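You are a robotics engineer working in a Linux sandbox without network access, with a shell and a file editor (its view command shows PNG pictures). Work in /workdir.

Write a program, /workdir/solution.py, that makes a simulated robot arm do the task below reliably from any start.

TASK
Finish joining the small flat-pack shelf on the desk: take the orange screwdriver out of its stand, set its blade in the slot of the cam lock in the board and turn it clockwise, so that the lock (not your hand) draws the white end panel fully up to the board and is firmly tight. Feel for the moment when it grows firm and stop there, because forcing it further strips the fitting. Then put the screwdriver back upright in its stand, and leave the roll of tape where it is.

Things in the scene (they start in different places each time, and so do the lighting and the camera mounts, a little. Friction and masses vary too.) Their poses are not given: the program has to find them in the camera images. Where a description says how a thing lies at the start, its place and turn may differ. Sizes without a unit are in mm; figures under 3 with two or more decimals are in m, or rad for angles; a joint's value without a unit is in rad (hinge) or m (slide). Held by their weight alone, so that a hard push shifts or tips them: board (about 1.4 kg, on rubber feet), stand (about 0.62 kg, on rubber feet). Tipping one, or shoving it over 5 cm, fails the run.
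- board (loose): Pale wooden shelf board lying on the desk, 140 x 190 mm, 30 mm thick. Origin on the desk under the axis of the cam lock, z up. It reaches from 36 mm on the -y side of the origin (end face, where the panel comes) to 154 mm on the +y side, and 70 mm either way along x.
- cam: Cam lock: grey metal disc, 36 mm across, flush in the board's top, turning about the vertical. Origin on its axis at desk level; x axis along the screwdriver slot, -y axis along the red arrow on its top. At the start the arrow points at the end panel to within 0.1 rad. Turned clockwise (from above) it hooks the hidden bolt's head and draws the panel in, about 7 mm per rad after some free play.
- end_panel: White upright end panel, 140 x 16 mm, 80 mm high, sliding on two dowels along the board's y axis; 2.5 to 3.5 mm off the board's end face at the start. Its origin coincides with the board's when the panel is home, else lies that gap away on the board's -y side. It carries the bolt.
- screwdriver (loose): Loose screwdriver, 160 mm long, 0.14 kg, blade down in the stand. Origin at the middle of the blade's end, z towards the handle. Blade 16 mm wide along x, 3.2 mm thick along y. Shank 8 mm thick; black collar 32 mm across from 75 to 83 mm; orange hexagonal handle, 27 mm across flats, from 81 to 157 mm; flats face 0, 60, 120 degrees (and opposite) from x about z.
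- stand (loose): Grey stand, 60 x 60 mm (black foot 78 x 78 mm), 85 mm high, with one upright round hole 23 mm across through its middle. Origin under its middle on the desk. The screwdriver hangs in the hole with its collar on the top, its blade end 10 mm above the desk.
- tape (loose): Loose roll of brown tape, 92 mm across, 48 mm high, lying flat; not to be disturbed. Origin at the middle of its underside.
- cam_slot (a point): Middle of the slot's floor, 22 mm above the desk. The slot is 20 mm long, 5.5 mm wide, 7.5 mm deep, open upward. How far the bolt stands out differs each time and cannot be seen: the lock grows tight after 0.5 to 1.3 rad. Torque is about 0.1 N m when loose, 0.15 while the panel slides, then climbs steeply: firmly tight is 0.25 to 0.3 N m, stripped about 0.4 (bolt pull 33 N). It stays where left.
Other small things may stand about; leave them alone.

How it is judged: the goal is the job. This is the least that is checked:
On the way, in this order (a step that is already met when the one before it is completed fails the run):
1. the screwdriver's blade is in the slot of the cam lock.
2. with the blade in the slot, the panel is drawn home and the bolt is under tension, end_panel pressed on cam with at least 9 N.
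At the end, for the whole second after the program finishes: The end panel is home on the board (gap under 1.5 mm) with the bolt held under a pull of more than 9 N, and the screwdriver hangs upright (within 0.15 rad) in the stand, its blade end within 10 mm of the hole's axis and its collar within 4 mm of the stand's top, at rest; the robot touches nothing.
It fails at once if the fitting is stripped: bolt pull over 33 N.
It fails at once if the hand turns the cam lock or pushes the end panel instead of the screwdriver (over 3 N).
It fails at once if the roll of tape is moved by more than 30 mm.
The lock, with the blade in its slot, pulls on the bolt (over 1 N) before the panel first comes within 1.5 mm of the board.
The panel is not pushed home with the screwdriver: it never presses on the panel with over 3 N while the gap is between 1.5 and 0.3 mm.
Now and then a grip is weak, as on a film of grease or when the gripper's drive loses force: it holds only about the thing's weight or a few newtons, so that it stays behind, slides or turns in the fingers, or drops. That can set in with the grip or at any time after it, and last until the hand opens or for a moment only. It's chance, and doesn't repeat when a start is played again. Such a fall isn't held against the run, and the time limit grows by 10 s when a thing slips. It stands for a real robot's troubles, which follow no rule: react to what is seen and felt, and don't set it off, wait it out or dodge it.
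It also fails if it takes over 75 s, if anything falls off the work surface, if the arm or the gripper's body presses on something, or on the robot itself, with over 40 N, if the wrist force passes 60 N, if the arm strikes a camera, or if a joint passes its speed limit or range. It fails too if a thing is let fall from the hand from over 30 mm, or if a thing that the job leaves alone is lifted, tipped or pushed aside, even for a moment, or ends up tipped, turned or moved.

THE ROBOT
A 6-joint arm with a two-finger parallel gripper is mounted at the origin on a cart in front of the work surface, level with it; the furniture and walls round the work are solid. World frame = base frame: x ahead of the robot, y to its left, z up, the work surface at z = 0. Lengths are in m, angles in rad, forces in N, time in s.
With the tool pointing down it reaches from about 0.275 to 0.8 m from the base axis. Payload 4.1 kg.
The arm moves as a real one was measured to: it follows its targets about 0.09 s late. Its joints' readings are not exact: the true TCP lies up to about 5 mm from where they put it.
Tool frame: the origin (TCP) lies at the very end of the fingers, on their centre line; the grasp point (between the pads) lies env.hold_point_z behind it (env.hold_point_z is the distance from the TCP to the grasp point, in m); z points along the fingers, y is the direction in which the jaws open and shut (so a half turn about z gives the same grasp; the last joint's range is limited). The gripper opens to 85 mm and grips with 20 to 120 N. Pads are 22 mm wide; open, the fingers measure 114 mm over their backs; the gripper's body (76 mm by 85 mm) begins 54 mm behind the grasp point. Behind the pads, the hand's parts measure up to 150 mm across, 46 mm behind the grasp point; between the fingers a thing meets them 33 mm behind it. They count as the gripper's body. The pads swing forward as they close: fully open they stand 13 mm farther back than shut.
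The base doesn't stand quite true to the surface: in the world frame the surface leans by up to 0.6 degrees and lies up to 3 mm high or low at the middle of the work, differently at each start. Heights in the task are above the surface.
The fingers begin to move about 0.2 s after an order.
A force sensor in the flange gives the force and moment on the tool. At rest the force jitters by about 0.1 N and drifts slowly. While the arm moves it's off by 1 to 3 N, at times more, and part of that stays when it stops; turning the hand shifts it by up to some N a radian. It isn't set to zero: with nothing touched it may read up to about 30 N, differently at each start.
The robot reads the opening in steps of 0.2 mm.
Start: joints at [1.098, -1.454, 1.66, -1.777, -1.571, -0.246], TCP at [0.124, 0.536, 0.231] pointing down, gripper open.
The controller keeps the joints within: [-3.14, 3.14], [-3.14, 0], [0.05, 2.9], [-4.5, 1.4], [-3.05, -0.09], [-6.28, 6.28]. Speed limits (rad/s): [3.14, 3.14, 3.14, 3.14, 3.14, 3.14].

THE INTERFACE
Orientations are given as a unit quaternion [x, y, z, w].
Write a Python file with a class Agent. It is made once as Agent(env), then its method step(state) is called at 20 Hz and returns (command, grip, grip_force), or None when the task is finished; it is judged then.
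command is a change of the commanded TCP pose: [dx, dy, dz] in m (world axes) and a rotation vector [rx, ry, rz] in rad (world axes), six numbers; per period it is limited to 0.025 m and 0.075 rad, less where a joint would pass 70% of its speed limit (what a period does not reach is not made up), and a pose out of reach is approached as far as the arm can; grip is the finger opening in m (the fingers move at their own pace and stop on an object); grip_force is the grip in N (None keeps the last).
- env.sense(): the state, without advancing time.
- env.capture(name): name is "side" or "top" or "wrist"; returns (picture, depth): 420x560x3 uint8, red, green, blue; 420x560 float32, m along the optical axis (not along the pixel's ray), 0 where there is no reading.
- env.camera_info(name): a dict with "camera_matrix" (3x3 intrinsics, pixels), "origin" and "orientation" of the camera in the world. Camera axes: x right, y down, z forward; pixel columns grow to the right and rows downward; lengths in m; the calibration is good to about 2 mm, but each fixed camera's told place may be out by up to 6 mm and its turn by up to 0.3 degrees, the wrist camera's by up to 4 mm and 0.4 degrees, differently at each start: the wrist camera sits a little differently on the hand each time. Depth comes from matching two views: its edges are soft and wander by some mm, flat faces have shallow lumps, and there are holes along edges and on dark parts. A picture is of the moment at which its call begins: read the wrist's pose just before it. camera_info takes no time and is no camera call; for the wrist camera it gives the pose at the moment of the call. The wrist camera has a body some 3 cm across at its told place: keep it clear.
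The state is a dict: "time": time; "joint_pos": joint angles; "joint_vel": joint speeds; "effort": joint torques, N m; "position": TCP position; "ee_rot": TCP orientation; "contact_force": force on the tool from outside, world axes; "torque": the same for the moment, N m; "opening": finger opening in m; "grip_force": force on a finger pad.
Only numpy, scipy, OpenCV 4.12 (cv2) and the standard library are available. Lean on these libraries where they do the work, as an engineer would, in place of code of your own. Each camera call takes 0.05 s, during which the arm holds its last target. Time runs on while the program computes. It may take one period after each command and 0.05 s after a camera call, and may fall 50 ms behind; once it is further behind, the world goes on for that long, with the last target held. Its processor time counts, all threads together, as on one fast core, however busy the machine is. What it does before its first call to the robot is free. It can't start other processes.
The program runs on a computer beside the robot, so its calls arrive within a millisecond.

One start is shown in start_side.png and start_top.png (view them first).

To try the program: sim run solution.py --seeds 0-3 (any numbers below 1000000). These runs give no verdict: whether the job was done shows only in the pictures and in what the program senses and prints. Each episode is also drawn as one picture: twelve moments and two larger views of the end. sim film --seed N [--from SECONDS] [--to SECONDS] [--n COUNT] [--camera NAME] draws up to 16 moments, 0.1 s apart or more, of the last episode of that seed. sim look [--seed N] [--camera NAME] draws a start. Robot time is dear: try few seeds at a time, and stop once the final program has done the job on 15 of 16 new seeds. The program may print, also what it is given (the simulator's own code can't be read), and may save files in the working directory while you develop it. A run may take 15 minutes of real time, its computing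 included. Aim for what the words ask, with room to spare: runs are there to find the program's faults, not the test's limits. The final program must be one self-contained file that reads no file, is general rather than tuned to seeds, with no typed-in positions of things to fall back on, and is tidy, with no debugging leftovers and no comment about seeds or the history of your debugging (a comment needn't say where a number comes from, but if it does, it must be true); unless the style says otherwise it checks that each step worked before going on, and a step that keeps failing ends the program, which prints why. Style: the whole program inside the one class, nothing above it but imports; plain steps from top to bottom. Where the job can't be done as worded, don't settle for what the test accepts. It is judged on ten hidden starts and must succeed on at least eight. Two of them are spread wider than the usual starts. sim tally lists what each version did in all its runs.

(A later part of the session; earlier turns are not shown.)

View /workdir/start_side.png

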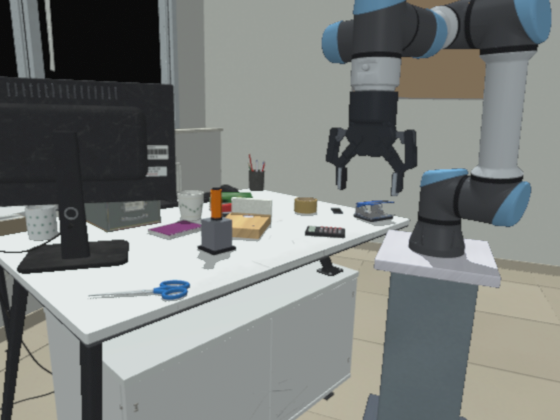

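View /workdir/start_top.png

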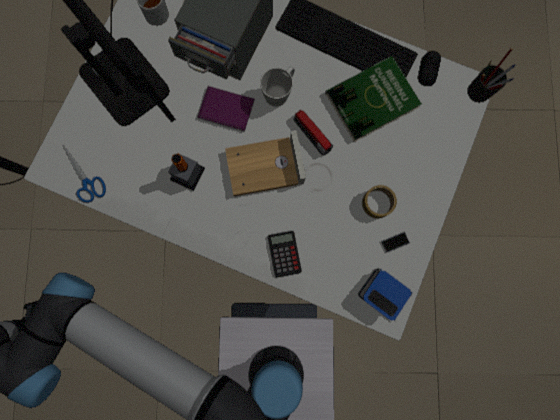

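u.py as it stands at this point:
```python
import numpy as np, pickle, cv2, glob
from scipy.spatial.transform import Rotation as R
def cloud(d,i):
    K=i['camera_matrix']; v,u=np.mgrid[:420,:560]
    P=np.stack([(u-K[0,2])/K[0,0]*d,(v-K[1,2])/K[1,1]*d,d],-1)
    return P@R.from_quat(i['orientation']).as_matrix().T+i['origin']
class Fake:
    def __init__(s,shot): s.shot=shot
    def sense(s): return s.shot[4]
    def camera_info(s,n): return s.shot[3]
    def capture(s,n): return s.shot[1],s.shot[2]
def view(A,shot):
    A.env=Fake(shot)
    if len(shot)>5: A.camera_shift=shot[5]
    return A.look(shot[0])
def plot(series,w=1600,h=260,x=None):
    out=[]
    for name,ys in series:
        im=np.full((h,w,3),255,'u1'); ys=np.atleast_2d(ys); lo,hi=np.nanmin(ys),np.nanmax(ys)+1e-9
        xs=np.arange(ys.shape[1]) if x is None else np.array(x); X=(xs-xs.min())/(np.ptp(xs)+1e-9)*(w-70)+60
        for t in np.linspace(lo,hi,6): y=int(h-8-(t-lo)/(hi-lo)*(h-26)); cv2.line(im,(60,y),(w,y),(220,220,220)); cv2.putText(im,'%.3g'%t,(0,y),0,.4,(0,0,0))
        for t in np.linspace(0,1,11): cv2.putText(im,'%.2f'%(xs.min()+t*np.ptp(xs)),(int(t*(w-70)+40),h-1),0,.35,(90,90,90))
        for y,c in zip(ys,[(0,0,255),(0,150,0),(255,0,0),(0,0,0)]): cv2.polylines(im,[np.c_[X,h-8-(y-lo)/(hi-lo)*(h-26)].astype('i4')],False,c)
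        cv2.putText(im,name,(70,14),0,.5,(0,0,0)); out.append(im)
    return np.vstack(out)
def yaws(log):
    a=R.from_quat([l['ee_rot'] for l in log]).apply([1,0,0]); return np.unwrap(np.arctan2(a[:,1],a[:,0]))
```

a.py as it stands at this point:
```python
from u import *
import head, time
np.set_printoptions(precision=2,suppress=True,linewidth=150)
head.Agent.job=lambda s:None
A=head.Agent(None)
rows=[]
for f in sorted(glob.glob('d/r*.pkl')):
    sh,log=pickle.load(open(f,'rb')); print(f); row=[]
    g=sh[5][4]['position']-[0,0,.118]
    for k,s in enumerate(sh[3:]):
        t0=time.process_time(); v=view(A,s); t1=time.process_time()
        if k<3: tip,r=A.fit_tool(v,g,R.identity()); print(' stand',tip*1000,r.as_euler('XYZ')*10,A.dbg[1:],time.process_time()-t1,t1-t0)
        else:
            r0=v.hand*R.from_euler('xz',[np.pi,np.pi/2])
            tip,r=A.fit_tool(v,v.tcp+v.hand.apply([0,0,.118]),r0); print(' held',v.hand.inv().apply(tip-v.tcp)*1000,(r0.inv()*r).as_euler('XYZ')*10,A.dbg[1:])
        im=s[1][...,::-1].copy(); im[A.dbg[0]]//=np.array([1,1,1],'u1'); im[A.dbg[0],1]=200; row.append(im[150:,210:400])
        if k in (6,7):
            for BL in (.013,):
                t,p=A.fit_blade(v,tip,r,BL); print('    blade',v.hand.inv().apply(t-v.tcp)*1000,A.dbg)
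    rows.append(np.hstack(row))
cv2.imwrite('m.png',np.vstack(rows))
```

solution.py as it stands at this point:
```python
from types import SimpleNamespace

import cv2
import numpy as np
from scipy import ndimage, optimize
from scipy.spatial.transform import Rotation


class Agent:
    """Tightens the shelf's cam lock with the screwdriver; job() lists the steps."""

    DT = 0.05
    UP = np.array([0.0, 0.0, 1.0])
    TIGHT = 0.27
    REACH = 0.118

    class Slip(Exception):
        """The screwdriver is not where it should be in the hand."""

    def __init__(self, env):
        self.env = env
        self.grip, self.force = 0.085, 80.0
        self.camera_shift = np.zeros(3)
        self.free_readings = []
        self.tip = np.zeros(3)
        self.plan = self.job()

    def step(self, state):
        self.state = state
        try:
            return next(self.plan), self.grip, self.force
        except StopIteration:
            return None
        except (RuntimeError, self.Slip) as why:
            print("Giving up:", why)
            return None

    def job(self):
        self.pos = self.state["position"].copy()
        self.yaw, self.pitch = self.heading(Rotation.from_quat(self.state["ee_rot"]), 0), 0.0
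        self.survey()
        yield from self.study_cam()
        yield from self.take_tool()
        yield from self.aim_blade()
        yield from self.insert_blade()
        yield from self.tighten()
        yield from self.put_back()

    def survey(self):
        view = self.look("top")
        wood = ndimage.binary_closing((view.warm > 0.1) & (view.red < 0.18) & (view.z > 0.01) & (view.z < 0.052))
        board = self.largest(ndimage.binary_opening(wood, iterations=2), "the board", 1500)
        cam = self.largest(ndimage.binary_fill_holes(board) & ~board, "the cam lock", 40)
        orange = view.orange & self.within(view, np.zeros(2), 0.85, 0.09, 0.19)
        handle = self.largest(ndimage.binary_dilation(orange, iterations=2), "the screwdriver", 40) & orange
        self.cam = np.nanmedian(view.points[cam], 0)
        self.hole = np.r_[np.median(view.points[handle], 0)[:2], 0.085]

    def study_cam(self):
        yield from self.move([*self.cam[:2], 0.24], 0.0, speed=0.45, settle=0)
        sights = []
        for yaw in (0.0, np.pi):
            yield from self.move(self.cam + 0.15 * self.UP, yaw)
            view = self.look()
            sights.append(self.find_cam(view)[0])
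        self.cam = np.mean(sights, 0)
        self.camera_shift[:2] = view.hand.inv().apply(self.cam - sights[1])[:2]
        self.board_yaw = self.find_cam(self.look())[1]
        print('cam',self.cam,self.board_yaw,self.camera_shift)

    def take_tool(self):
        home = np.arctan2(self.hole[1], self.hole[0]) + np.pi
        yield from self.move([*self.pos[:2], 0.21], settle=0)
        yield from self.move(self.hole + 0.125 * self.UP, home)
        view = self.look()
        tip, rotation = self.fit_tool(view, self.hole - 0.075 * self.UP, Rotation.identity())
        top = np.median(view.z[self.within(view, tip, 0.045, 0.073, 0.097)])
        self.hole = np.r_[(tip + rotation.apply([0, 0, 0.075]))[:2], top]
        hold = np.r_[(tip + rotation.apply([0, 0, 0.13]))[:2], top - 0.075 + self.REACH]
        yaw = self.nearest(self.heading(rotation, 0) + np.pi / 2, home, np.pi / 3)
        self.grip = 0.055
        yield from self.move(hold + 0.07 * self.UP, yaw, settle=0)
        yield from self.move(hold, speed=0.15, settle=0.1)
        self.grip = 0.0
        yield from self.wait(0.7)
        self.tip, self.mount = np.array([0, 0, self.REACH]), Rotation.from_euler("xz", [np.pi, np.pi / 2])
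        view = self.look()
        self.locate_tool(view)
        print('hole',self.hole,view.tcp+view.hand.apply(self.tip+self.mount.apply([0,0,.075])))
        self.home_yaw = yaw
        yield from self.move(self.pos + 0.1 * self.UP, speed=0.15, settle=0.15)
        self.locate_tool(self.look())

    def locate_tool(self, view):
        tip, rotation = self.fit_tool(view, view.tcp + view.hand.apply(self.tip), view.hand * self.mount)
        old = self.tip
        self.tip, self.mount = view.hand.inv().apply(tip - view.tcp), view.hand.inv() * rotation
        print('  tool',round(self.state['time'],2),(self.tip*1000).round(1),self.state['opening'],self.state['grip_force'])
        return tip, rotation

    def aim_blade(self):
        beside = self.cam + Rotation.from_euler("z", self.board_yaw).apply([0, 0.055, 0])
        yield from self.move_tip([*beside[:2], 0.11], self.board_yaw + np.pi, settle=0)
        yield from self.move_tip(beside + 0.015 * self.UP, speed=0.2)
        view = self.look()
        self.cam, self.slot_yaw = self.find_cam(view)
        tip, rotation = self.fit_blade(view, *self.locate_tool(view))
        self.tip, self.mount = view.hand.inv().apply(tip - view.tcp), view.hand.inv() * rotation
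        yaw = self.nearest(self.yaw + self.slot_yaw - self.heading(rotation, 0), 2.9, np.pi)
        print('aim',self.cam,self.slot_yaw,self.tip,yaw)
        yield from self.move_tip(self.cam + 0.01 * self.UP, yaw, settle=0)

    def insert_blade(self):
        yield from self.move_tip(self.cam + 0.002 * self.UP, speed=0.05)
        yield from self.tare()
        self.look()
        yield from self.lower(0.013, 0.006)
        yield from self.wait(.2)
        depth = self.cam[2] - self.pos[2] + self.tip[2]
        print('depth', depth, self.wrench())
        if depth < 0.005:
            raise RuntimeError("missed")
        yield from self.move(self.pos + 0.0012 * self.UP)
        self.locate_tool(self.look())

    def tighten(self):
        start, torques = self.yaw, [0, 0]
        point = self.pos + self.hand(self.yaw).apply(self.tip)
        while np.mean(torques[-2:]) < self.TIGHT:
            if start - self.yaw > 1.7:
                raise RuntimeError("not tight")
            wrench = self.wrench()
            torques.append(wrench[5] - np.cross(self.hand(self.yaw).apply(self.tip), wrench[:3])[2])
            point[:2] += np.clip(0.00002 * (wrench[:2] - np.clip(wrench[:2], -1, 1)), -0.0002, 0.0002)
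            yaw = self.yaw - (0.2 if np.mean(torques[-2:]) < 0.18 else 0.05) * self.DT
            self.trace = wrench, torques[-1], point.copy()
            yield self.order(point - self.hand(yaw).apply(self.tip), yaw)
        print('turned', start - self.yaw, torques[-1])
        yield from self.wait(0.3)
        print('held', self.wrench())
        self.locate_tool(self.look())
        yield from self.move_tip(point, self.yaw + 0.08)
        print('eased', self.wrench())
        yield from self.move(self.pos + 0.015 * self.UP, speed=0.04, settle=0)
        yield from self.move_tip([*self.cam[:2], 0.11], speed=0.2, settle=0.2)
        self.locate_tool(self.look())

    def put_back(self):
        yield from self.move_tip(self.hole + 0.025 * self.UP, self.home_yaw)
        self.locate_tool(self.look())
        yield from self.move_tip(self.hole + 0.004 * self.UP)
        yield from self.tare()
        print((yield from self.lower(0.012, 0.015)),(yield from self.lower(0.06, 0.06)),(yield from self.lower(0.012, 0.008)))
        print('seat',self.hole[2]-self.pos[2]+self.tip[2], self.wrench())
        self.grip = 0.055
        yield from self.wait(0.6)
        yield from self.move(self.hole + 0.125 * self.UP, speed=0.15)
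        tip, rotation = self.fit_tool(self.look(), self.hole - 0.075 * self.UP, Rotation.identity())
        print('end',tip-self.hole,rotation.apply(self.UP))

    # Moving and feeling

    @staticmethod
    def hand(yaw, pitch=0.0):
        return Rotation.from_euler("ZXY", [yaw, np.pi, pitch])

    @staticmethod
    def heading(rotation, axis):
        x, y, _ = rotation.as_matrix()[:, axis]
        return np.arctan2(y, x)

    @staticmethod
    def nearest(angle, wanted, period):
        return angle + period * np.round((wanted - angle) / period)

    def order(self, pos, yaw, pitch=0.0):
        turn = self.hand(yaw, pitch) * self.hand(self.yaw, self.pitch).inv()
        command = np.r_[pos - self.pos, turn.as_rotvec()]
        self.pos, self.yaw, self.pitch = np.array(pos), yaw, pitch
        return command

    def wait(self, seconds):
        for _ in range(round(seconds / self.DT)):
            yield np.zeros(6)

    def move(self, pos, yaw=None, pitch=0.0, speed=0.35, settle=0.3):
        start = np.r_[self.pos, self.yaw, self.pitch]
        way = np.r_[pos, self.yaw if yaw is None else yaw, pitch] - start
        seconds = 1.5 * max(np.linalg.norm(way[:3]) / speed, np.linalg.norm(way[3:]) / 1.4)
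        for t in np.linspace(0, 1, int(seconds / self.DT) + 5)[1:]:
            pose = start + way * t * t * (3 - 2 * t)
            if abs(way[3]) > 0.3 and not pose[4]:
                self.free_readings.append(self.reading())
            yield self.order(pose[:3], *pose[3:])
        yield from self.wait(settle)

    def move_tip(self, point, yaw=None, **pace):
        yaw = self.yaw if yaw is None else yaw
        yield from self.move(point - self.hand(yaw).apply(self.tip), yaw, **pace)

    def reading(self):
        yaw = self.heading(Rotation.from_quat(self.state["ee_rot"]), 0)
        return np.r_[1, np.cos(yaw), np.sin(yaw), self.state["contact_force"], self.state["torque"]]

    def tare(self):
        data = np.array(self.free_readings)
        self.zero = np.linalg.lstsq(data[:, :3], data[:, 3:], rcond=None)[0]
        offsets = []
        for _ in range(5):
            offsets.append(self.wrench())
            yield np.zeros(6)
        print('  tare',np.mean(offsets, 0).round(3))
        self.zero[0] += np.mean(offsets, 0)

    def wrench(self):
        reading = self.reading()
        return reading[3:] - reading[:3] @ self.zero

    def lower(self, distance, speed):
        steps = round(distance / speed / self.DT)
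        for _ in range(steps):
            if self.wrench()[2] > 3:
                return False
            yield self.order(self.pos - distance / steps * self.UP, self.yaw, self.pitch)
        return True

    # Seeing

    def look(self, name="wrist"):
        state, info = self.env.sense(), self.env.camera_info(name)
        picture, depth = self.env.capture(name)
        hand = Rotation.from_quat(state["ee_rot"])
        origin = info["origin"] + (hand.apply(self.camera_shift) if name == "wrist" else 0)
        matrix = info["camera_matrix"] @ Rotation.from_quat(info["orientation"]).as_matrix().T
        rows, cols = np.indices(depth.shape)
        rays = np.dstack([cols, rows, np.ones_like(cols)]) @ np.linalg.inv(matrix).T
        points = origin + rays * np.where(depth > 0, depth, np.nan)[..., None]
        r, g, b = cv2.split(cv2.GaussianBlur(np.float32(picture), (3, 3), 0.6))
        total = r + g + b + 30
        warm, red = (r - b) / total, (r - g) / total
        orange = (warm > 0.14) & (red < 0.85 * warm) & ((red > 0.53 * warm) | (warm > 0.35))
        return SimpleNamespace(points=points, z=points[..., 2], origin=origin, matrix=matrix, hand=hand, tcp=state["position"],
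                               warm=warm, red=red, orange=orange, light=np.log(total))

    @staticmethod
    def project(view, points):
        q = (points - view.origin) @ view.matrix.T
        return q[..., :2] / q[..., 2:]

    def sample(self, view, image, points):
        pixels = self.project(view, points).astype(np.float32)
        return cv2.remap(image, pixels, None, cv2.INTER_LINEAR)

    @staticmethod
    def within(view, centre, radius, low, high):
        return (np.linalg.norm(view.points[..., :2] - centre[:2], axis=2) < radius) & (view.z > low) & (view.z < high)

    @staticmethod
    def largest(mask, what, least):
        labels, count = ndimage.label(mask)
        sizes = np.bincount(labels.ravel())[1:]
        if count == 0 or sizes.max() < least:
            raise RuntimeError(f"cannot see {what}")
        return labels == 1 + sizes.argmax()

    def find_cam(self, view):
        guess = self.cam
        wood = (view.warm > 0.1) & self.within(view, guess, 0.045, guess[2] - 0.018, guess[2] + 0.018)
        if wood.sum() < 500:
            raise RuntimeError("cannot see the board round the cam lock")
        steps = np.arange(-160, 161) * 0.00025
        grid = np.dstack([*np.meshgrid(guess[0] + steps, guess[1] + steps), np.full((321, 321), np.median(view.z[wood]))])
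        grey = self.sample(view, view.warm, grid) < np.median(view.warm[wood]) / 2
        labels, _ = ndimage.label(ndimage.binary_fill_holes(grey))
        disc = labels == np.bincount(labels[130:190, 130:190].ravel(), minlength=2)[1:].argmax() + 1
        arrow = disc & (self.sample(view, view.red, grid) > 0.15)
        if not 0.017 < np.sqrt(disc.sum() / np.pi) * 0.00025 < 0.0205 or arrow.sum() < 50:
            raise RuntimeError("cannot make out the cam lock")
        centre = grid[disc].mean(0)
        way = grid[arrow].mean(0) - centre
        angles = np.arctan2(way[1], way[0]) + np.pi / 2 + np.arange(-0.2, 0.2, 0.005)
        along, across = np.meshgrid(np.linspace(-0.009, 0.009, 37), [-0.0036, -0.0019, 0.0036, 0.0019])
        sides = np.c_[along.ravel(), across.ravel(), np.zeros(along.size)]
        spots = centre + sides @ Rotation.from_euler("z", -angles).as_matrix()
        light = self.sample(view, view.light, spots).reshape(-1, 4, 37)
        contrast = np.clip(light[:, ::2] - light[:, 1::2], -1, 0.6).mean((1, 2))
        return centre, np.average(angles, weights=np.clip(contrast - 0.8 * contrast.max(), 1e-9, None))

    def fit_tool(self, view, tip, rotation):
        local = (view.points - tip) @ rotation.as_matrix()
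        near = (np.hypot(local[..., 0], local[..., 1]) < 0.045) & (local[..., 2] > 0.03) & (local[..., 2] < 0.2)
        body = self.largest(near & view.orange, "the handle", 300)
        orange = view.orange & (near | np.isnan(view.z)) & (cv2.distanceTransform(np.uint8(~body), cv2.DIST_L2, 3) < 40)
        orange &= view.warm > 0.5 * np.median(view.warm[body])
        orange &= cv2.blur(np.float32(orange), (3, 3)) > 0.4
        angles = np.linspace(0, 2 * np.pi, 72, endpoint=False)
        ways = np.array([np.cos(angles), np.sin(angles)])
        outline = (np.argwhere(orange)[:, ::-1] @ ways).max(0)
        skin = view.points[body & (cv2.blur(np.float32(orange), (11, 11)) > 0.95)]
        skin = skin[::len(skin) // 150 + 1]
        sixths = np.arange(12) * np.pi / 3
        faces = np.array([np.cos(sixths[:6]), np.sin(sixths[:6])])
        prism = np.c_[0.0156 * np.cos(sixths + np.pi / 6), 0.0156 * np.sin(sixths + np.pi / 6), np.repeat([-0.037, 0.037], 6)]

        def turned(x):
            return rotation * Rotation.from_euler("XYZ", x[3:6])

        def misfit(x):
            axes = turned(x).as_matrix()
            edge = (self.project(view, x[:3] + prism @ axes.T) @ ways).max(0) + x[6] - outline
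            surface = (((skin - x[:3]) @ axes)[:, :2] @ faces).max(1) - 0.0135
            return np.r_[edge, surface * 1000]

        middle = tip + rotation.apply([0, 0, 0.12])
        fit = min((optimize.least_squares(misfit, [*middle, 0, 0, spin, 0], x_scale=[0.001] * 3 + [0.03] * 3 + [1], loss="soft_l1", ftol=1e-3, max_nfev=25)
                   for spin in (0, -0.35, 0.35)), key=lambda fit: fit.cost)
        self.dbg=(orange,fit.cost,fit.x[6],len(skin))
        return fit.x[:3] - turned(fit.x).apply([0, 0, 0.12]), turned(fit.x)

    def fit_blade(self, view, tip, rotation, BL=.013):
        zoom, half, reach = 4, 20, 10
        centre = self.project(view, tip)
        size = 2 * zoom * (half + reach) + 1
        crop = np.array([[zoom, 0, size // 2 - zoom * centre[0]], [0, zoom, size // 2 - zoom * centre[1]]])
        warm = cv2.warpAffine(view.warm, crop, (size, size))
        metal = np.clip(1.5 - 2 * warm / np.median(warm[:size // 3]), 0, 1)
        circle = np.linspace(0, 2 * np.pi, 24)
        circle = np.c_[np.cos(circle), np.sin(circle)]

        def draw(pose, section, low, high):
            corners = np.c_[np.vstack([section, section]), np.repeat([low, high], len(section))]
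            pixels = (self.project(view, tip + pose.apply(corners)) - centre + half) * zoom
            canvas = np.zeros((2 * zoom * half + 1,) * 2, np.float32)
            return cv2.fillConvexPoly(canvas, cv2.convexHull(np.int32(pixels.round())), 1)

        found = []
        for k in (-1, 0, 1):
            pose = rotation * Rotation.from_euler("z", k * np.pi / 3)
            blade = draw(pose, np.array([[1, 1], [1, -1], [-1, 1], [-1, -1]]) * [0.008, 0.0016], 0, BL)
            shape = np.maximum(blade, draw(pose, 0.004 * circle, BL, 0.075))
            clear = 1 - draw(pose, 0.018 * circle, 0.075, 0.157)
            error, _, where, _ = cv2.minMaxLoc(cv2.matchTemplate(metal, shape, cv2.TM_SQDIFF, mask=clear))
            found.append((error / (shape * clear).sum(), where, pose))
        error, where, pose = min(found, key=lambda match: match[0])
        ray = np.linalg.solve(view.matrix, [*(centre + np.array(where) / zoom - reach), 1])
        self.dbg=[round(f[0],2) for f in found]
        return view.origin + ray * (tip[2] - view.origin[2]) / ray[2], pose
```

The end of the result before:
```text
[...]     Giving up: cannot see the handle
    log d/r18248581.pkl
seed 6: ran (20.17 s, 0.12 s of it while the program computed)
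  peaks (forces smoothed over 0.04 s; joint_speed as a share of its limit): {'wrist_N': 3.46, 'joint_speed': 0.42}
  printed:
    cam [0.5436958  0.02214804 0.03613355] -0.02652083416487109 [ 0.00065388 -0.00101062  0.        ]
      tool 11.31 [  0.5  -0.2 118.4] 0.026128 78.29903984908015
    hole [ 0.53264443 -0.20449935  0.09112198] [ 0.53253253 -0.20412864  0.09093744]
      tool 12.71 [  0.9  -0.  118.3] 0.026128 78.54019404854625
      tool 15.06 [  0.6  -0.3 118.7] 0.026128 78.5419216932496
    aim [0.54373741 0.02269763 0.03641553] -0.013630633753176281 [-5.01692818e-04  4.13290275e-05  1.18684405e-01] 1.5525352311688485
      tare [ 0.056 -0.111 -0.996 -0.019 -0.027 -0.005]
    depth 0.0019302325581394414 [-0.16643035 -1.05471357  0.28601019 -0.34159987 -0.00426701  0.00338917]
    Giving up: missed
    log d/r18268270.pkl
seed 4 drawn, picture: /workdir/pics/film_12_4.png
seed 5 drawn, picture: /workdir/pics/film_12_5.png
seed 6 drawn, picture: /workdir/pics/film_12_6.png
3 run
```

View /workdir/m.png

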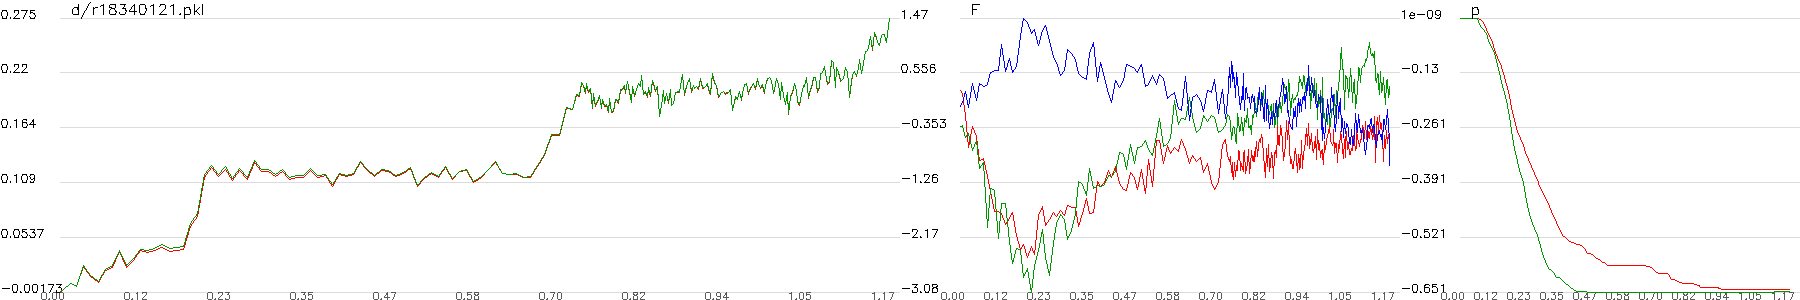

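```bash
cd /workdir; cat > a.py <<'E'
from u import *
import solution
np.set_printoptions(precision=2,suppress=True,linewidth=150)
A=solution.Agent(None)
sh,log=pickle.load(open('d/r18248581.pkl','rb')); v=view(A,sh[4]); print(v.tcp)
tip,r=A.fit_tool(v,v.tcp-[0,0,.2],R.identity()); print(tip,r.as_euler('XYZ'),A.dbg[1:])
im=sh[4][1][...,::-1].copy(); im[A.dbg[0],1]=200; a=np.hstack([sh[4][1][...,::-1],im,sh[5][1][...,::-1]])
sh,log=pickle.load(open('d/r18268270.pkl','rb'))
for l in log[-45:]: print(round(l['time'],2),l['position']*1000,l['contact_force'],l['torque'],l['grip_force'],l['opening'])
b=np.hstack([cv2.resize(s[1][140:280,210:397,::-1],(560,420)) for s in sh[-3:]])
cv2.imwrite('m.png',np.vstack([a,b]))
E
python3 a.py
```

View /workdir/m.png

```text
[ 0.53 -0.38  0.21]
[ 0.53 -0.37  0.06] [ 0.01 -0.02  0.42] (np.float64(165.26215468878917), np.float64(-14.497718434671654), 149)
16.62 [544.01  32.2  165.67] [-5.58  8.59 -0.87] [0.22 0.13 0.2 ] 78.53926362804486 0.026128
16.67 [543.95  30.59 165.55] [-4.97  9.03 -0.32] [0.24 0.12 0.21] 78.54043059851392 0.026128
16.72 [543.88  29.11 165.43] [-4.87  8.64 -0.11] [0.22 0.11 0.19] 78.54101659351727 0.026128
16.77 [543.82  27.76 165.32] [-4.87  8.73 -1.11] [0.22 0.1  0.19] 78.54207816111739 0.026128
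16.82 [543.78  26.56 165.23] [-4.7   9.37 -0.78] [0.23 0.11 0.17] 78.54315698321443 0.026128
16.87 [543.72  25.53 165.14] [-4.71  9.53  0.03] [0.22 0.11 0.17] 78.54427053171094 0.026128
16.92 [543.69  24.69 165.07] [-4.45  9.3  -0.01] [0.23 0.11 0.15] 78.54555854341015 0.026128
16.97 [543.66  24.03 165.02] [-4.56  9.11 -0.41] [0.22 0.1  0.16] 78.54695815534797 0.026128
17.02 [543.64  23.56 164.98] [-4.71  8.67 -0.59] [0.21 0.1  0.15] 78.54834431956988 0.026128
17.07 [543.64  23.32 164.95] [-4.24  9.05 -0.22] [0.22 0.08 0.16] 78.54981719196076 0.026128
17.12 [543.66  23.23 164.74] [-4.14  9.31  0.05] [0.23 0.09 0.15] 78.55093480131472 0.026128
17.17 [543.68  23.2  164.14] [-4.55  9.55 -0.2 ] [0.24 0.1  0.15] 78.5516919058864 0.026128
17.22 [543.68  23.2  163.11] [-4.58  9.05 -0.3 ] [0.23 0.09 0.16] 78.55166784807807 0.026128
17.27 [543.66  23.21 161.78] [-4.69  9.35 -0.2 ] [0.23 0.11 0.16] 78.55194013289292 0.026128
17.32 [543.64  23.22 160.34] [-4.68  9.34 -0.63] [0.23 0.1  0.15] 78.55198972756625 0.026128
17.37 [543.62  23.22 158.99] [-4.63  9.02 -0.23] [0.23 0.08 0.15] 78.55251146218507 0.026128
17.42 [543.59  23.23 157.89] [-4.4   9.13 -0.73] [0.23 0.08 0.14] 78.55241711469716 0.026128
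17.47 [543.57  23.23 157.24] [-4.29  8.89 -0.6 ] [0.22 0.09 0.15] 78.55219068849692 0.026128
17.52 [543.58  23.23 156.99] [-4.57  9.07 -0.29] [0.22 0.08 0.16] 78.55234397298773 0.026128
17.57 [543.6   23.22 156.94] [-4.24  9.22 -0.2 ] [0.22 0.08 0.15] 78.55175169199356 0.026128
17.62 [543.61  23.22 156.95] [-4.61  9.02 -0.42] [0.23 0.09 0.15] 78.55210442474345 0.026128
17.67 [543.62  23.22 156.95] [-4.39  9.03 -0.34] [0.23 0.09 0.15] 78.55176673052483 0.026128
17.72 [543.62  23.22 156.95] [-4.29  8.78 -0.24] [0.23 0.1  0.14] 78.55178216763306 0.026128
17.77 [543.63  23.22 156.96] [-4.36  9.3  -0.09] [0.23 0.09 0.14] 78.55209256347734 0.026128
17.82 [543.63  23.22 156.96] [-4.52  9.2  -0.21] [0.22 0.08 0.14] 78.55155688652303 0.026128
17.87 [543.63  23.22 156.96] [-4.44  8.88 -0.53] [0.23 0.08 0.15] 78.55197374563431 0.026128
17.92 [543.63  23.22 156.96] [-4.55  9.06 -0.07] [0.23 0.09 0.14] 78.55200801015599 0.026128
17.97 [543.62  23.22 156.95] [-4.45  8.96 -0.18] [0.22 0.09 0.14] 78.55146342481021 0.026128
18.07 [543.63  23.21 156.94] [-4.59  9.03  0.02] [0.23 0.08 0.15] 78.55113940793672 0.026128
18.12 [543.64  23.22 156.79] [-4.42  8.76 -0.34] [0.23 0.08 0.16] 78.55092271696776 0.026128
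18.17 [543.64  23.22 156.53] [-4.44  8.9  -0.01] [0.2  0.1  0.14] 78.5517034008808 0.026128
18.22 [543.63  23.22 156.23] [-4.54  9.27 -0.01] [0.22 0.08 0.13] 78.55156465549953 0.026128
18.27 [543.63  23.22 155.93] [-4.5   8.81 -0.18] [0.22 0.08 0.15] 78.55115371741704 0.026128
18.32 [543.62  23.22 155.62] [-4.93  8.86 -0.05] [0.22 0.08 0.14] 78.55147506386857 0.026128
18.37 [543.63  23.22 155.32] [-4.79  9.1   0.17] [0.22 0.09 0.14] 78.55147647002013 0.026128
18.42 [543.62  23.22 155.01] [-4.35  8.98  0.05] [0.22 0.08 0.15] 78.55108968273271 0.026128
18.47 [543.62  23.22 154.71] [-4.5   9.22  0.04] [0.21 0.08 0.14] 78.55145588502637 0.026128
18.52 [543.63  23.22 154.41] [-4.55  8.9  -0.09] [0.22 0.09 0.14] 78.55195933312643 0.026128
18.57 [543.62  23.22 154.1 ] [-4.39  9.06  0.11] [0.22 0.09 0.14] 78.55233403868624 0.026128
18.62 [543.66  23.21 153.86] [-4.92  9.2   2.51] [0.24 0.26 0.14] 78.82331113345572 0.026128
18.67 [543.71  23.2  153.67] [-5.32  9.04  4.03] [0.25 0.42 0.14] 79.12865490914555 0.026128
18.72 [543.75  23.18 153.5 ] [-5.14  8.74  5.35] [0.26 0.52 0.15] 79.26145417572116 0.026128
18.77 [543.69  23.16 153.27] [-4.37  7.94 -0.19] [-0.11  0.06  0.15] 78.70790503016906 0.026128
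18.82 [543.65  23.11 153.12] [-4.25  8.02  0.3 ] [-0.11  0.07  0.15] 78.71392261891742 0.026128
18.87 [543.65  23.11 153.08] [-4.6   7.99  0.06] [-0.12  0.08  0.14] 78.71350461209659 0.026128
```

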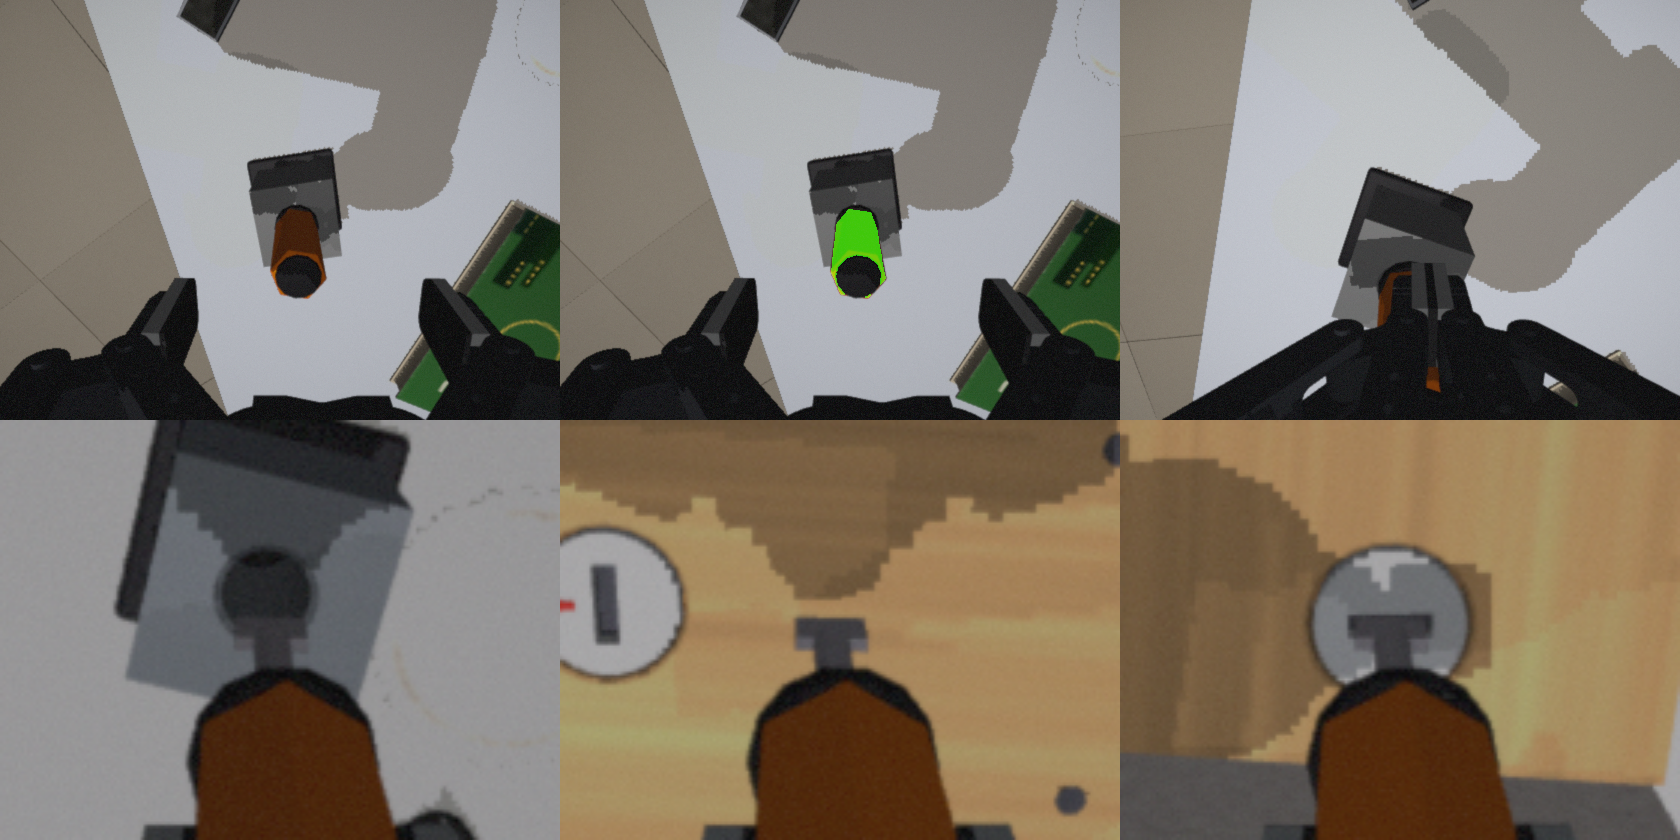

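```bash
cd /workdir; python3 - <<'E'
s=open('solution.py').read()
a=s.index('        def turned(x)'); b=s.index('    def fit_blade')
s=s[:a]+'''        def turned(x):
            return rotation * Rotation.from_euler("XYZ", x[3:])

        def misfit(x):
            axes = turned(x).as_matrix()
            edge = (self.project(view, x[:3] + prism @ axes.T) @ ways).max(0) - 0.5 - outline
            local = (skin - x[:3]) @ axes
            surface = (local[:, :2] @ faces).max(1) - 0.0135
            return np.r_[edge, 1000 * surface * np.clip((0.03 - abs(local[:, 2])) / 0.005, 0, 1)*0+1000*surface*side]

        along = skin @ rotation.apply(self.UP)
        side = (along > along.min() + 0.008) & (along < along.max() - 0.012)
        middle = np.median(skin, 0)
        fit = min((optimize.least_squares(misfit, [*middle, 0, 0, spin], x_scale=[0.001] * 3 + [0.03] * 3, loss="soft_l1", ftol=1e-3, max_nfev=40)
                   for spin in (0, -0.35, 0.35)), key=lambda fit: fit.cost)
        self.dbg=(orange,round(fit.cost),fit.nfev,len(skin),fit.fun)
        return fit.x[:3] - turned(fit.x).apply([0, 0, 0.12]), turned(fit.x)

'''+s[b:]
open('solution.py','w').write(s)
E
cat > a.py <<'E'
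from u import *
import solution,time
np.set_printoptions(precision=2,suppress=True,linewidth=150)
A=solution.Agent(None); E=[]
sh,log=pickle.load(open('d/r18248581.pkl','rb')); v=view(A,sh[4]); print(v.tcp)
tip,r=A.fit_tool(v,v.tcp-[0,0,.2],R.identity()); print(tip*1000,r.as_euler('XYZ'),A.dbg[1:4])
for f in sorted(glob.glob('old/r*.pkl')):
    sh,log=pickle.load(open(f,'rb')); print(f); row=[]
    g=sh[5][4]['position']-[0,0,.118]
    for k,s in enumerate(sh[3:]):
        t0=time.process_time(); v=view(A,s); t1=time.process_time()
        if k<3: tip,r=A.fit_tool(v,g,R.identity()); print(' stand',(tip-g)*1000,r.as_euler('XYZ')*10,A.dbg[1:4],time.process_time()-t1)
        elif k in (3,7):
            r0=v.hand*R.from_euler('xz',[np.pi,np.pi/2])
            tip,r=A.fit_tool(v,v.tcp+v.hand.apply([0,0,.118]),r0); print(' held',v.hand.inv().apply(tip-v.tcp)*1000,(r0.inv()*r).as_euler('XYZ')*10,A.dbg[1:4])
        if k==7:
            E.append(A.dbg[4]); t,p=A.fit_blade(v,tip,r); print('    blade',v.hand.inv().apply(t-v.tcp)*1000)
cv2.imwrite('m.png',plot([('edge',[e[:72] for e in E]),('surf',[e[72:210] for e in E])]))
E
OMP_NUM_THREADS=1 python3 a.py
```

View /workdir/m.png

```text
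[ 0.53 -0.38  0.21]
[ 550.41 -390.21    5.33] [ 0.   -0.01 -0.77] (13, 22, 149)
old/r17966693.pkl
 stand [ 2.28  1.71 -1.31] [ 0.11 -0.13 -0.74] (12, 16, 148) 0.10260826200000006
 stand [ 1.77  1.86 -1.9 ] [ 0.11 -0.09 -0.82] (8, 17, 142) 0.08780085599999998
 stand [ 2.06  1.71 -1.99] [ 0.13 -0.14 -0.83] (69, 17, 149) 0.09925435500000002
 held [ -2.6    0.54 119.13] [-0.2  -0.06 -0.05] (77, 17, 148)
 held [ -2.04   0.7  119.26] [-0.15 -0.07 -0.08] (74, 16, 148)
    blade [ -3.34   0.71 119.25]
old/r17968564.pkl
 stand [ 4.36  1.28 -2.92] [ 0.07 -0.3   0.68] (47, 15, 140) 0.10334662500000014
 stand [ 3.22  0.86 -1.52] [ 0.06 -0.21  0.8 ] (9, 20, 138) 0.105845741
 stand [ 3.04  1.03 -1.  ] [ 0.07 -0.25  0.84] (76, 19, 148) 0.09293081599999997
 held [ -1.92  -0.8  118.1 ] [-0.16  0.1  -0.03] (88, 13, 146)
 held [ -1.97  -0.54 118.02] [-0.17  0.09  0.04] (89, 17, 146)
    blade [ -3.07  -0.53 118.02]
old/r17970065.pkl
 stand [ 0.71  0.48 -0.92] [ 0.02 -0.04 -1.28] (10, 17, 138) 0.10204979600000019
 stand [ 0.87  0.26 -1.93] [-0.   -0.03 -1.36] (13, 16, 145) 0.09201216800000012
 stand [ 0.86  0.52 -2.01] [ 0.02 -0.08 -1.2 ] (73, 15, 148) 0.10550056399999974
 held [ -0.53   0.09 119.17] [-0.06  0.02  0.  ] (87, 14, 150)
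 held [ -0.44   0.18 119.32] [-0.05  0.02  0.01] (87, 16, 146)
    blade [ -1.36   0.36 119.32]
old/r17975001.pkl
 stand [ 3.65  2.31 -1.67] [-0.   -0.08  0.5 ] (11, 16, 145) 0.09345536300000035
 stand [ 3.54  2.85 -1.81] [ 0.04 -0.1   0.34] (11, 19, 139) 0.09806189999999981
 stand [ 3.15  2.72 -1.65] [ 0.04 -0.11  0.54] (72, 15, 146) 0.08583219899999994
 held [ -4.48   0.38 119.36] [-0.15  0.   -0.54] (73, 13, 150)
 held [ -3.72   0.03 119.25] [-0.08  0.03 -0.49] (78, 14, 147)
    blade [ -4.46   0.39 119.25]
```

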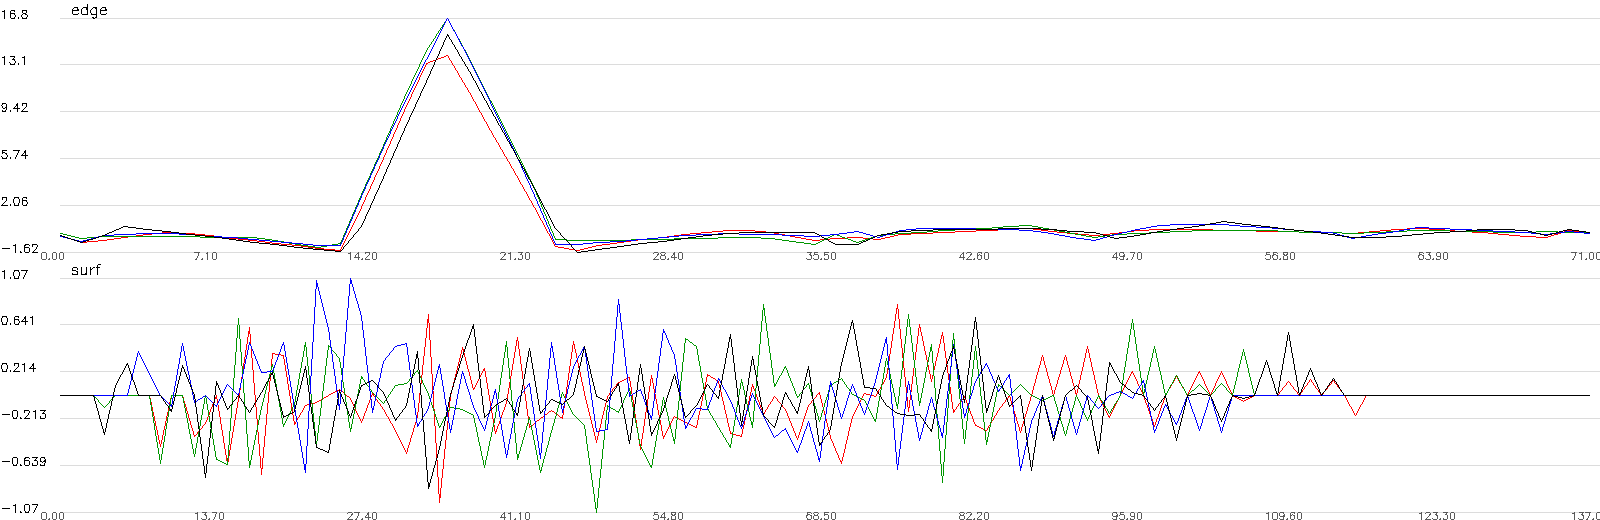

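```bash
cd /workdir; python3 - <<'E'
s=open('solution.py').read()
s=s.replace('''        outline = (np.argwhere(orange)''','''        capward = np.subtract(*self.project(view, tip + rotation.apply([[0, 0, 0.157], [0, 0, 0.083]])))
        ways = ways[:, capward @ ways < 0.85 * np.linalg.norm(capward)]  # the cap hides the far corners
        outline = (np.argwhere(orange)''')
s=s.replace("1000 * surface * np.clip((0.03 - abs(local[:, 2])) / 0.005, 0, 1)*0+1000*surface*side","1000 * surface[side]")
open('solution.py','w').write(s)
E
sed -i 's/e\[:72\]/e[:59]/; s/e\[72:210\]/e[60:140]/' a.py; OMP_NUM_THREADS=1 python3 a.py
```

```text
[ 0.53 -0.38  0.21]
[ 550.52 -390.27    5.19] [ 0.   -0.01  0.27] (12, 14, 149)
old/r17966693.pkl
 stand [ 2.53  1.92 -1.72] [ 0.13 -0.15 -0.64] (10, 14, 148) 0.07846483000000004
 stand [ 1.93  1.96 -2.16] [ 0.12 -0.11 -0.76] (7, 16, 142) 0.08093345100000005
 stand [ 1.78  1.57 -1.67] [ 0.12 -0.12 -0.82] (9, 16, 149) 0.08004711499999995
 held [ -2.35   0.52 118.83] [-0.18 -0.06 -0.01] (7, 19, 148)
 held [ -1.77   0.67 118.95] [-0.13 -0.06 -0.03] (7, 15, 148)
    blade [ -3.25   0.69 118.95]
old/r17968564.pkl
 stand [ 4.06  1.05 -2.4 ] [ 0.05 -0.27  0.85] (14, 15, 140) 0.07758053499999984
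 stand [ 3.38  1.   -1.8 ] [ 0.07 -0.23  0.87] (8, 11, 138) 0.08034135499999984
 stand [ 2.81  0.88 -0.68] [ 0.06 -0.23  0.79] (10, 17, 148) 0.08676582599999993
 held [ -1.65  -0.81 117.8 ] [-0.14  0.1  -0.05] (7, 16, 146)
 held [ -1.69  -0.54 117.72] [-0.15  0.09  0.03] (8, 15, 146)
    blade [ -2.97  -0.54 117.72]
old/r17970065.pkl
 stand [ 0.79  0.56 -1.03] [ 0.03 -0.04 -1.24] (9, 20, 138) 0.10231682100000006
 stand [ 1.18  0.4  -2.4 ] [ 0.01 -0.06 -1.33] (10, 14, 145) 0.0761673359999997
 stand [ 0.58  0.4  -1.68] [ 0.01 -0.06 -1.26] (10, 17, 148) 0.08040580100000039
 held [ -0.24   0.08 118.87] [-0.03  0.02 -0.  ] (7, 14, 150)
 held [ -0.15   0.17 119.02] [-0.02  0.02  0.01] (8, 15, 146)
    blade [ -1.26   0.35 119.02]
old/r17975001.pkl
 stand [ 3.96  2.46 -2.12] [ 0.01 -0.11  0.5 ] (10, 18, 145) 0.07806996499999963
 stand [ 3.7   2.96 -2.08] [ 0.05 -0.12  0.49] (10, 16, 139) 0.08351124100000007
 stand [ 2.96  2.6  -1.37] [ 0.03 -0.09  0.59] (10, 15, 146) 0.0875794360000004
 held [ -4.13   0.39 119.  ] [-0.12 -0.   -0.5 ] (11, 14, 150)
 held [ -3.39   0.07 118.89] [-0.06  0.03 -0.47] (8, 15, 147)
    blade [ -4.31   0.43 118.89]
```

```bash
cd /workdir; cat > a.py <<'E'
from u import *
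import solution,time
np.set_printoptions(precision=2,suppress=True,linewidth=150)
A=solution.Agent(None)
def ring(self,view):
    wood = (view.warm > 0.1) & self.within(view, self.cam, 0.045, self.cam[2] - 0.018, self.cam[2] + 0.018)
    steps = np.arange(-180, 181) * 0.0002
    grid = np.dstack([*np.meshgrid(steps, steps), np.zeros((361, 361))])
    radius = np.linalg.norm(grid[75:-75, 75:-75], axis=2) - 0.0188
    rim = np.float32(np.sign(radius) * (abs(radius) < 0.0015)); rim[rim<0]*=(rim>0).sum()/(rim<0).sum()
    grid += [*self.cam[:2], np.median(view.z[wood])]
    woody = np.clip(self.sample(view, view.warm, grid) / np.median(view.warm[wood])*2-.5, 0, 1).astype('f4')
    _, score, _, (col, row) = cv2.minMaxLoc(cv2.matchTemplate(woody, rim, cv2.TM_CCORR))
    return grid[row + 105, col + 105], score / (rim > 0).sum()
def gap(self,view):
    top=view.points[self.within(view,self.cam,.1,self.cam[2]+.046,self.cam[2]+.054)][:,:2]
    dx,dy,x,y=cv2.fitLine(np.float32(top),cv2.DIST_L2,0,1e-4,1e-4).ravel()
    d=abs((top-self.cam[:2])@[-dy,dx]); al=abs((top-self.cam[:2])@[dx,dy]); 
    return len(top),np.percentile(d,[3,50,97])*1000-44,np.arctan2(dy,dx)
for f in ['d/r18340121.pkl','d/r18268270.pkl']:
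    sh,log=pickle.load(open(f,'rb')); print(f); A.cam=sh[1][4]['position']-[0,0,.15]
    for s in sh[1:]:
        v=view(A,s)
        if np.linalg.norm(v.tcp[:2]-A.cam[:2])>.07: continue
        c,sc=ring(A,v)
        try: o=A.find_cam(v); o=(o[0]*1000,round(o[1],3))
        except RuntimeError: o=None
        print(round(s[4]['time'],1),c*1000,round(sc,2),o,gap(A,v))
        if s is sh[3]: A.cam=c
E
python3 a.py
```

View /workdir/pics/film_12_4.png

```text
d/r18340121.pkl
3.4 [599.05  21.8   32.02] 0.82 (array([598.98,  21.88,  32.02]), np.float64(-0.322)) (776, array([-8.71, -7.54, 12.23]), np.float32(-0.27481505))
7.2 [598.05  21.8   31.95] 0.79 (array([598.04,  21.78,  31.95]), np.float64(-0.324)) (240, array([-10.81,  -4.82,  12.4 ]), np.float32(-0.22258458))
7.3 [598.45  21.8   31.96] 0.79 (array([598.51,  21.83,  31.96]), np.float64(-0.322)) (250, array([-10.27,  -5.05,  10.87]), np.float32(-0.24170676))
14.8 [598.65  22.4   32.12] 0.8 (array([598.72,  22.46,  32.12]), np.float64(-0.329)) (5621, array([-6.23,  0.43,  8.87]), np.float32(-0.28088298))
16.6 [598.25  22.    31.92] 0.63 (array([597.96,  22.03,  31.92]), np.float64(-0.331)) (3315, array([-7.41, -0.53,  7.85]), np.float32(-0.24806093))
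19.2 [598.25  22.2   31.92] 0.6 (array([596.72,  23.17,  31.92]), np.float64(-0.241)) (3588, array([-9.03, -1.34,  7.39]), np.float32(-0.2272535))
32.1 [598.65  22.2   31.99] 0.62 (array([599.19,  23.48,  31.99]), np.float64(-1.05)) (1771, array([-11.25,  -3.99,   5.03]), np.float32(-0.31386238))
34.4 [598.45  21.8   32.02] 0.73 None (1804, array([-7.87, -1.61,  6.87]), np.float32(-0.28847858))
d/r18268270.pkl
3.2 [543.14  21.08  36.15] 0.82 (array([543.04,  21.14,  36.15]), np.float64(-0.013)) (1802, array([-4.87, -0.69, 12.11]), np.float32(-0.08490186))
7.1 [544.34  23.08  36.12] 0.82 (array([544.35,  23.16,  36.12]), np.float64(-0.028)) (1311, array([-7.71, -2.68,  9.26]), np.float32(-0.0793452))
7.2 [543.74  22.08  36.11] 0.82 (array([543.7 ,  22.14,  36.11]), np.float64(-0.026)) (1238, array([-6.24, -0.69, 10.25]), np.float32(-0.08536161))
15.1 [543.74  22.68  36.42] 0.85 (array([543.74,  22.7 ,  36.42]), np.float64(-0.014)) (5901, array([-5.21,  1.58, 10.08]), np.float32(-0.08144232))
18.0 [543.74  22.48  36.27] 0.67 None (1597, array([-8.  ,  0.33, 10.05]), np.float32(-0.06511011))
```

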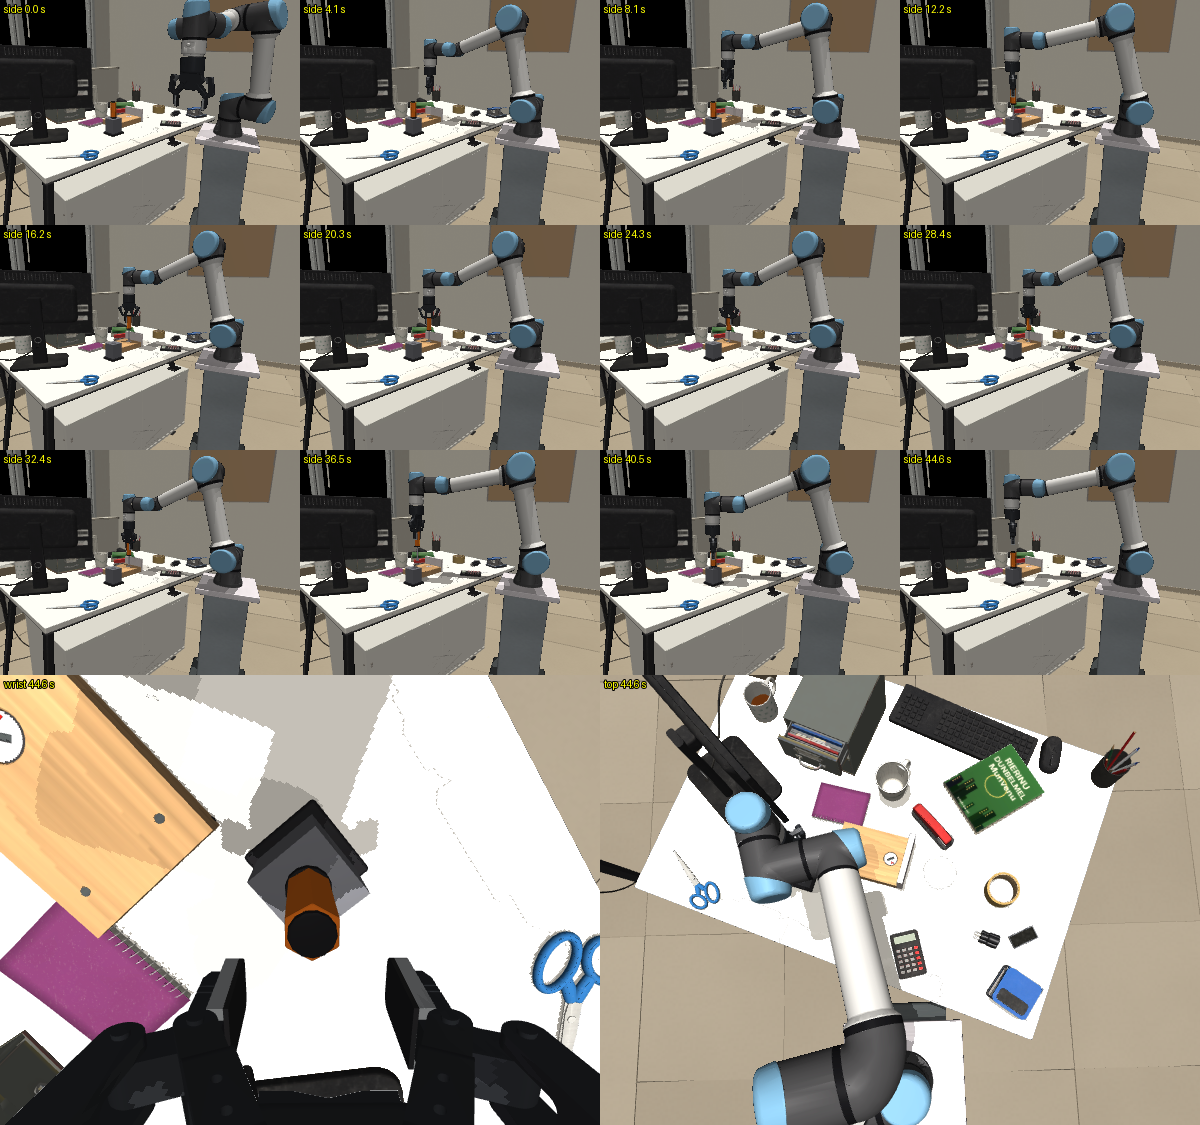

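```bash
cd /workdir; cat >> a.py <<'E'
print()
def gap2(self,view):
    face=view.points[self.within(view,self.cam,.07,self.cam[2]+.012,self.cam[2]+.036)][:,:2]
    dx,dy,x,y=cv2.fitLine(np.float32(face),cv2.DIST_HUBER,0.001,1e-4,1e-4).ravel()
    return len(face),abs(([x,y]-self.cam[:2])@[-dy,dx])*1000-36,np.arctan2(dy,dx)
for f,ks in [(f,[1]) for f in glob.glob('old/r*')]+[(f,[7]) for f in glob.glob('old/q*')]+[('d/r18340121.pkl',[8,9,10,11]),('d/r18268270.pkl',[8])]:
    sh,log=pickle.load(open(f,'rb'))
    for k in ks:
        A.camera_shift=np.zeros(3); v=view(A,sh[k]); A.cam=np.r_[v.tcp[:2],.032]; A.cam,_=ring(A,v); print(f,k,gap2(A,v))
E
python3 a.py | tail -12
```

```text

old/r17966693.pkl 1 (2638, np.float64(3.7331247303824853), np.float32(-0.29027033))
old/r17975001.pkl 1 (2393, np.float64(3.228386124439325), np.float32(-0.28941447))
old/r17970065.pkl 1 (2715, np.float64(3.273693703991711), np.float32(0.32006866))
old/r17968564.pkl 1 (2500, np.float64(4.302826905498222), np.float32(0.06024563))
old/q1799217726377.pkl 7 (3159, np.float64(4.032034431679691), np.float32(-0.28796536))
old/q1799217788016.pkl 7 (3025, np.float64(3.762764031689322), np.float32(-0.15677585))
d/r18340121.pkl 8 (1607, np.float64(2.192400872085642), np.float32(-0.27815595))
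d/r18340121.pkl 9 (1665, np.float64(2.6456440579447644), np.float32(-0.27871722))
d/r18340121.pkl 10 (1316, np.float64(0.001974383045109107), np.float32(-0.29642063))
d/r18340121.pkl 11 (822, np.float64(0.6034448248964139), np.float32(-0.28497875))
d/r18268270.pkl 8 (1422, np.float64(3.945262939937045), np.float32(-0.085505724))
```

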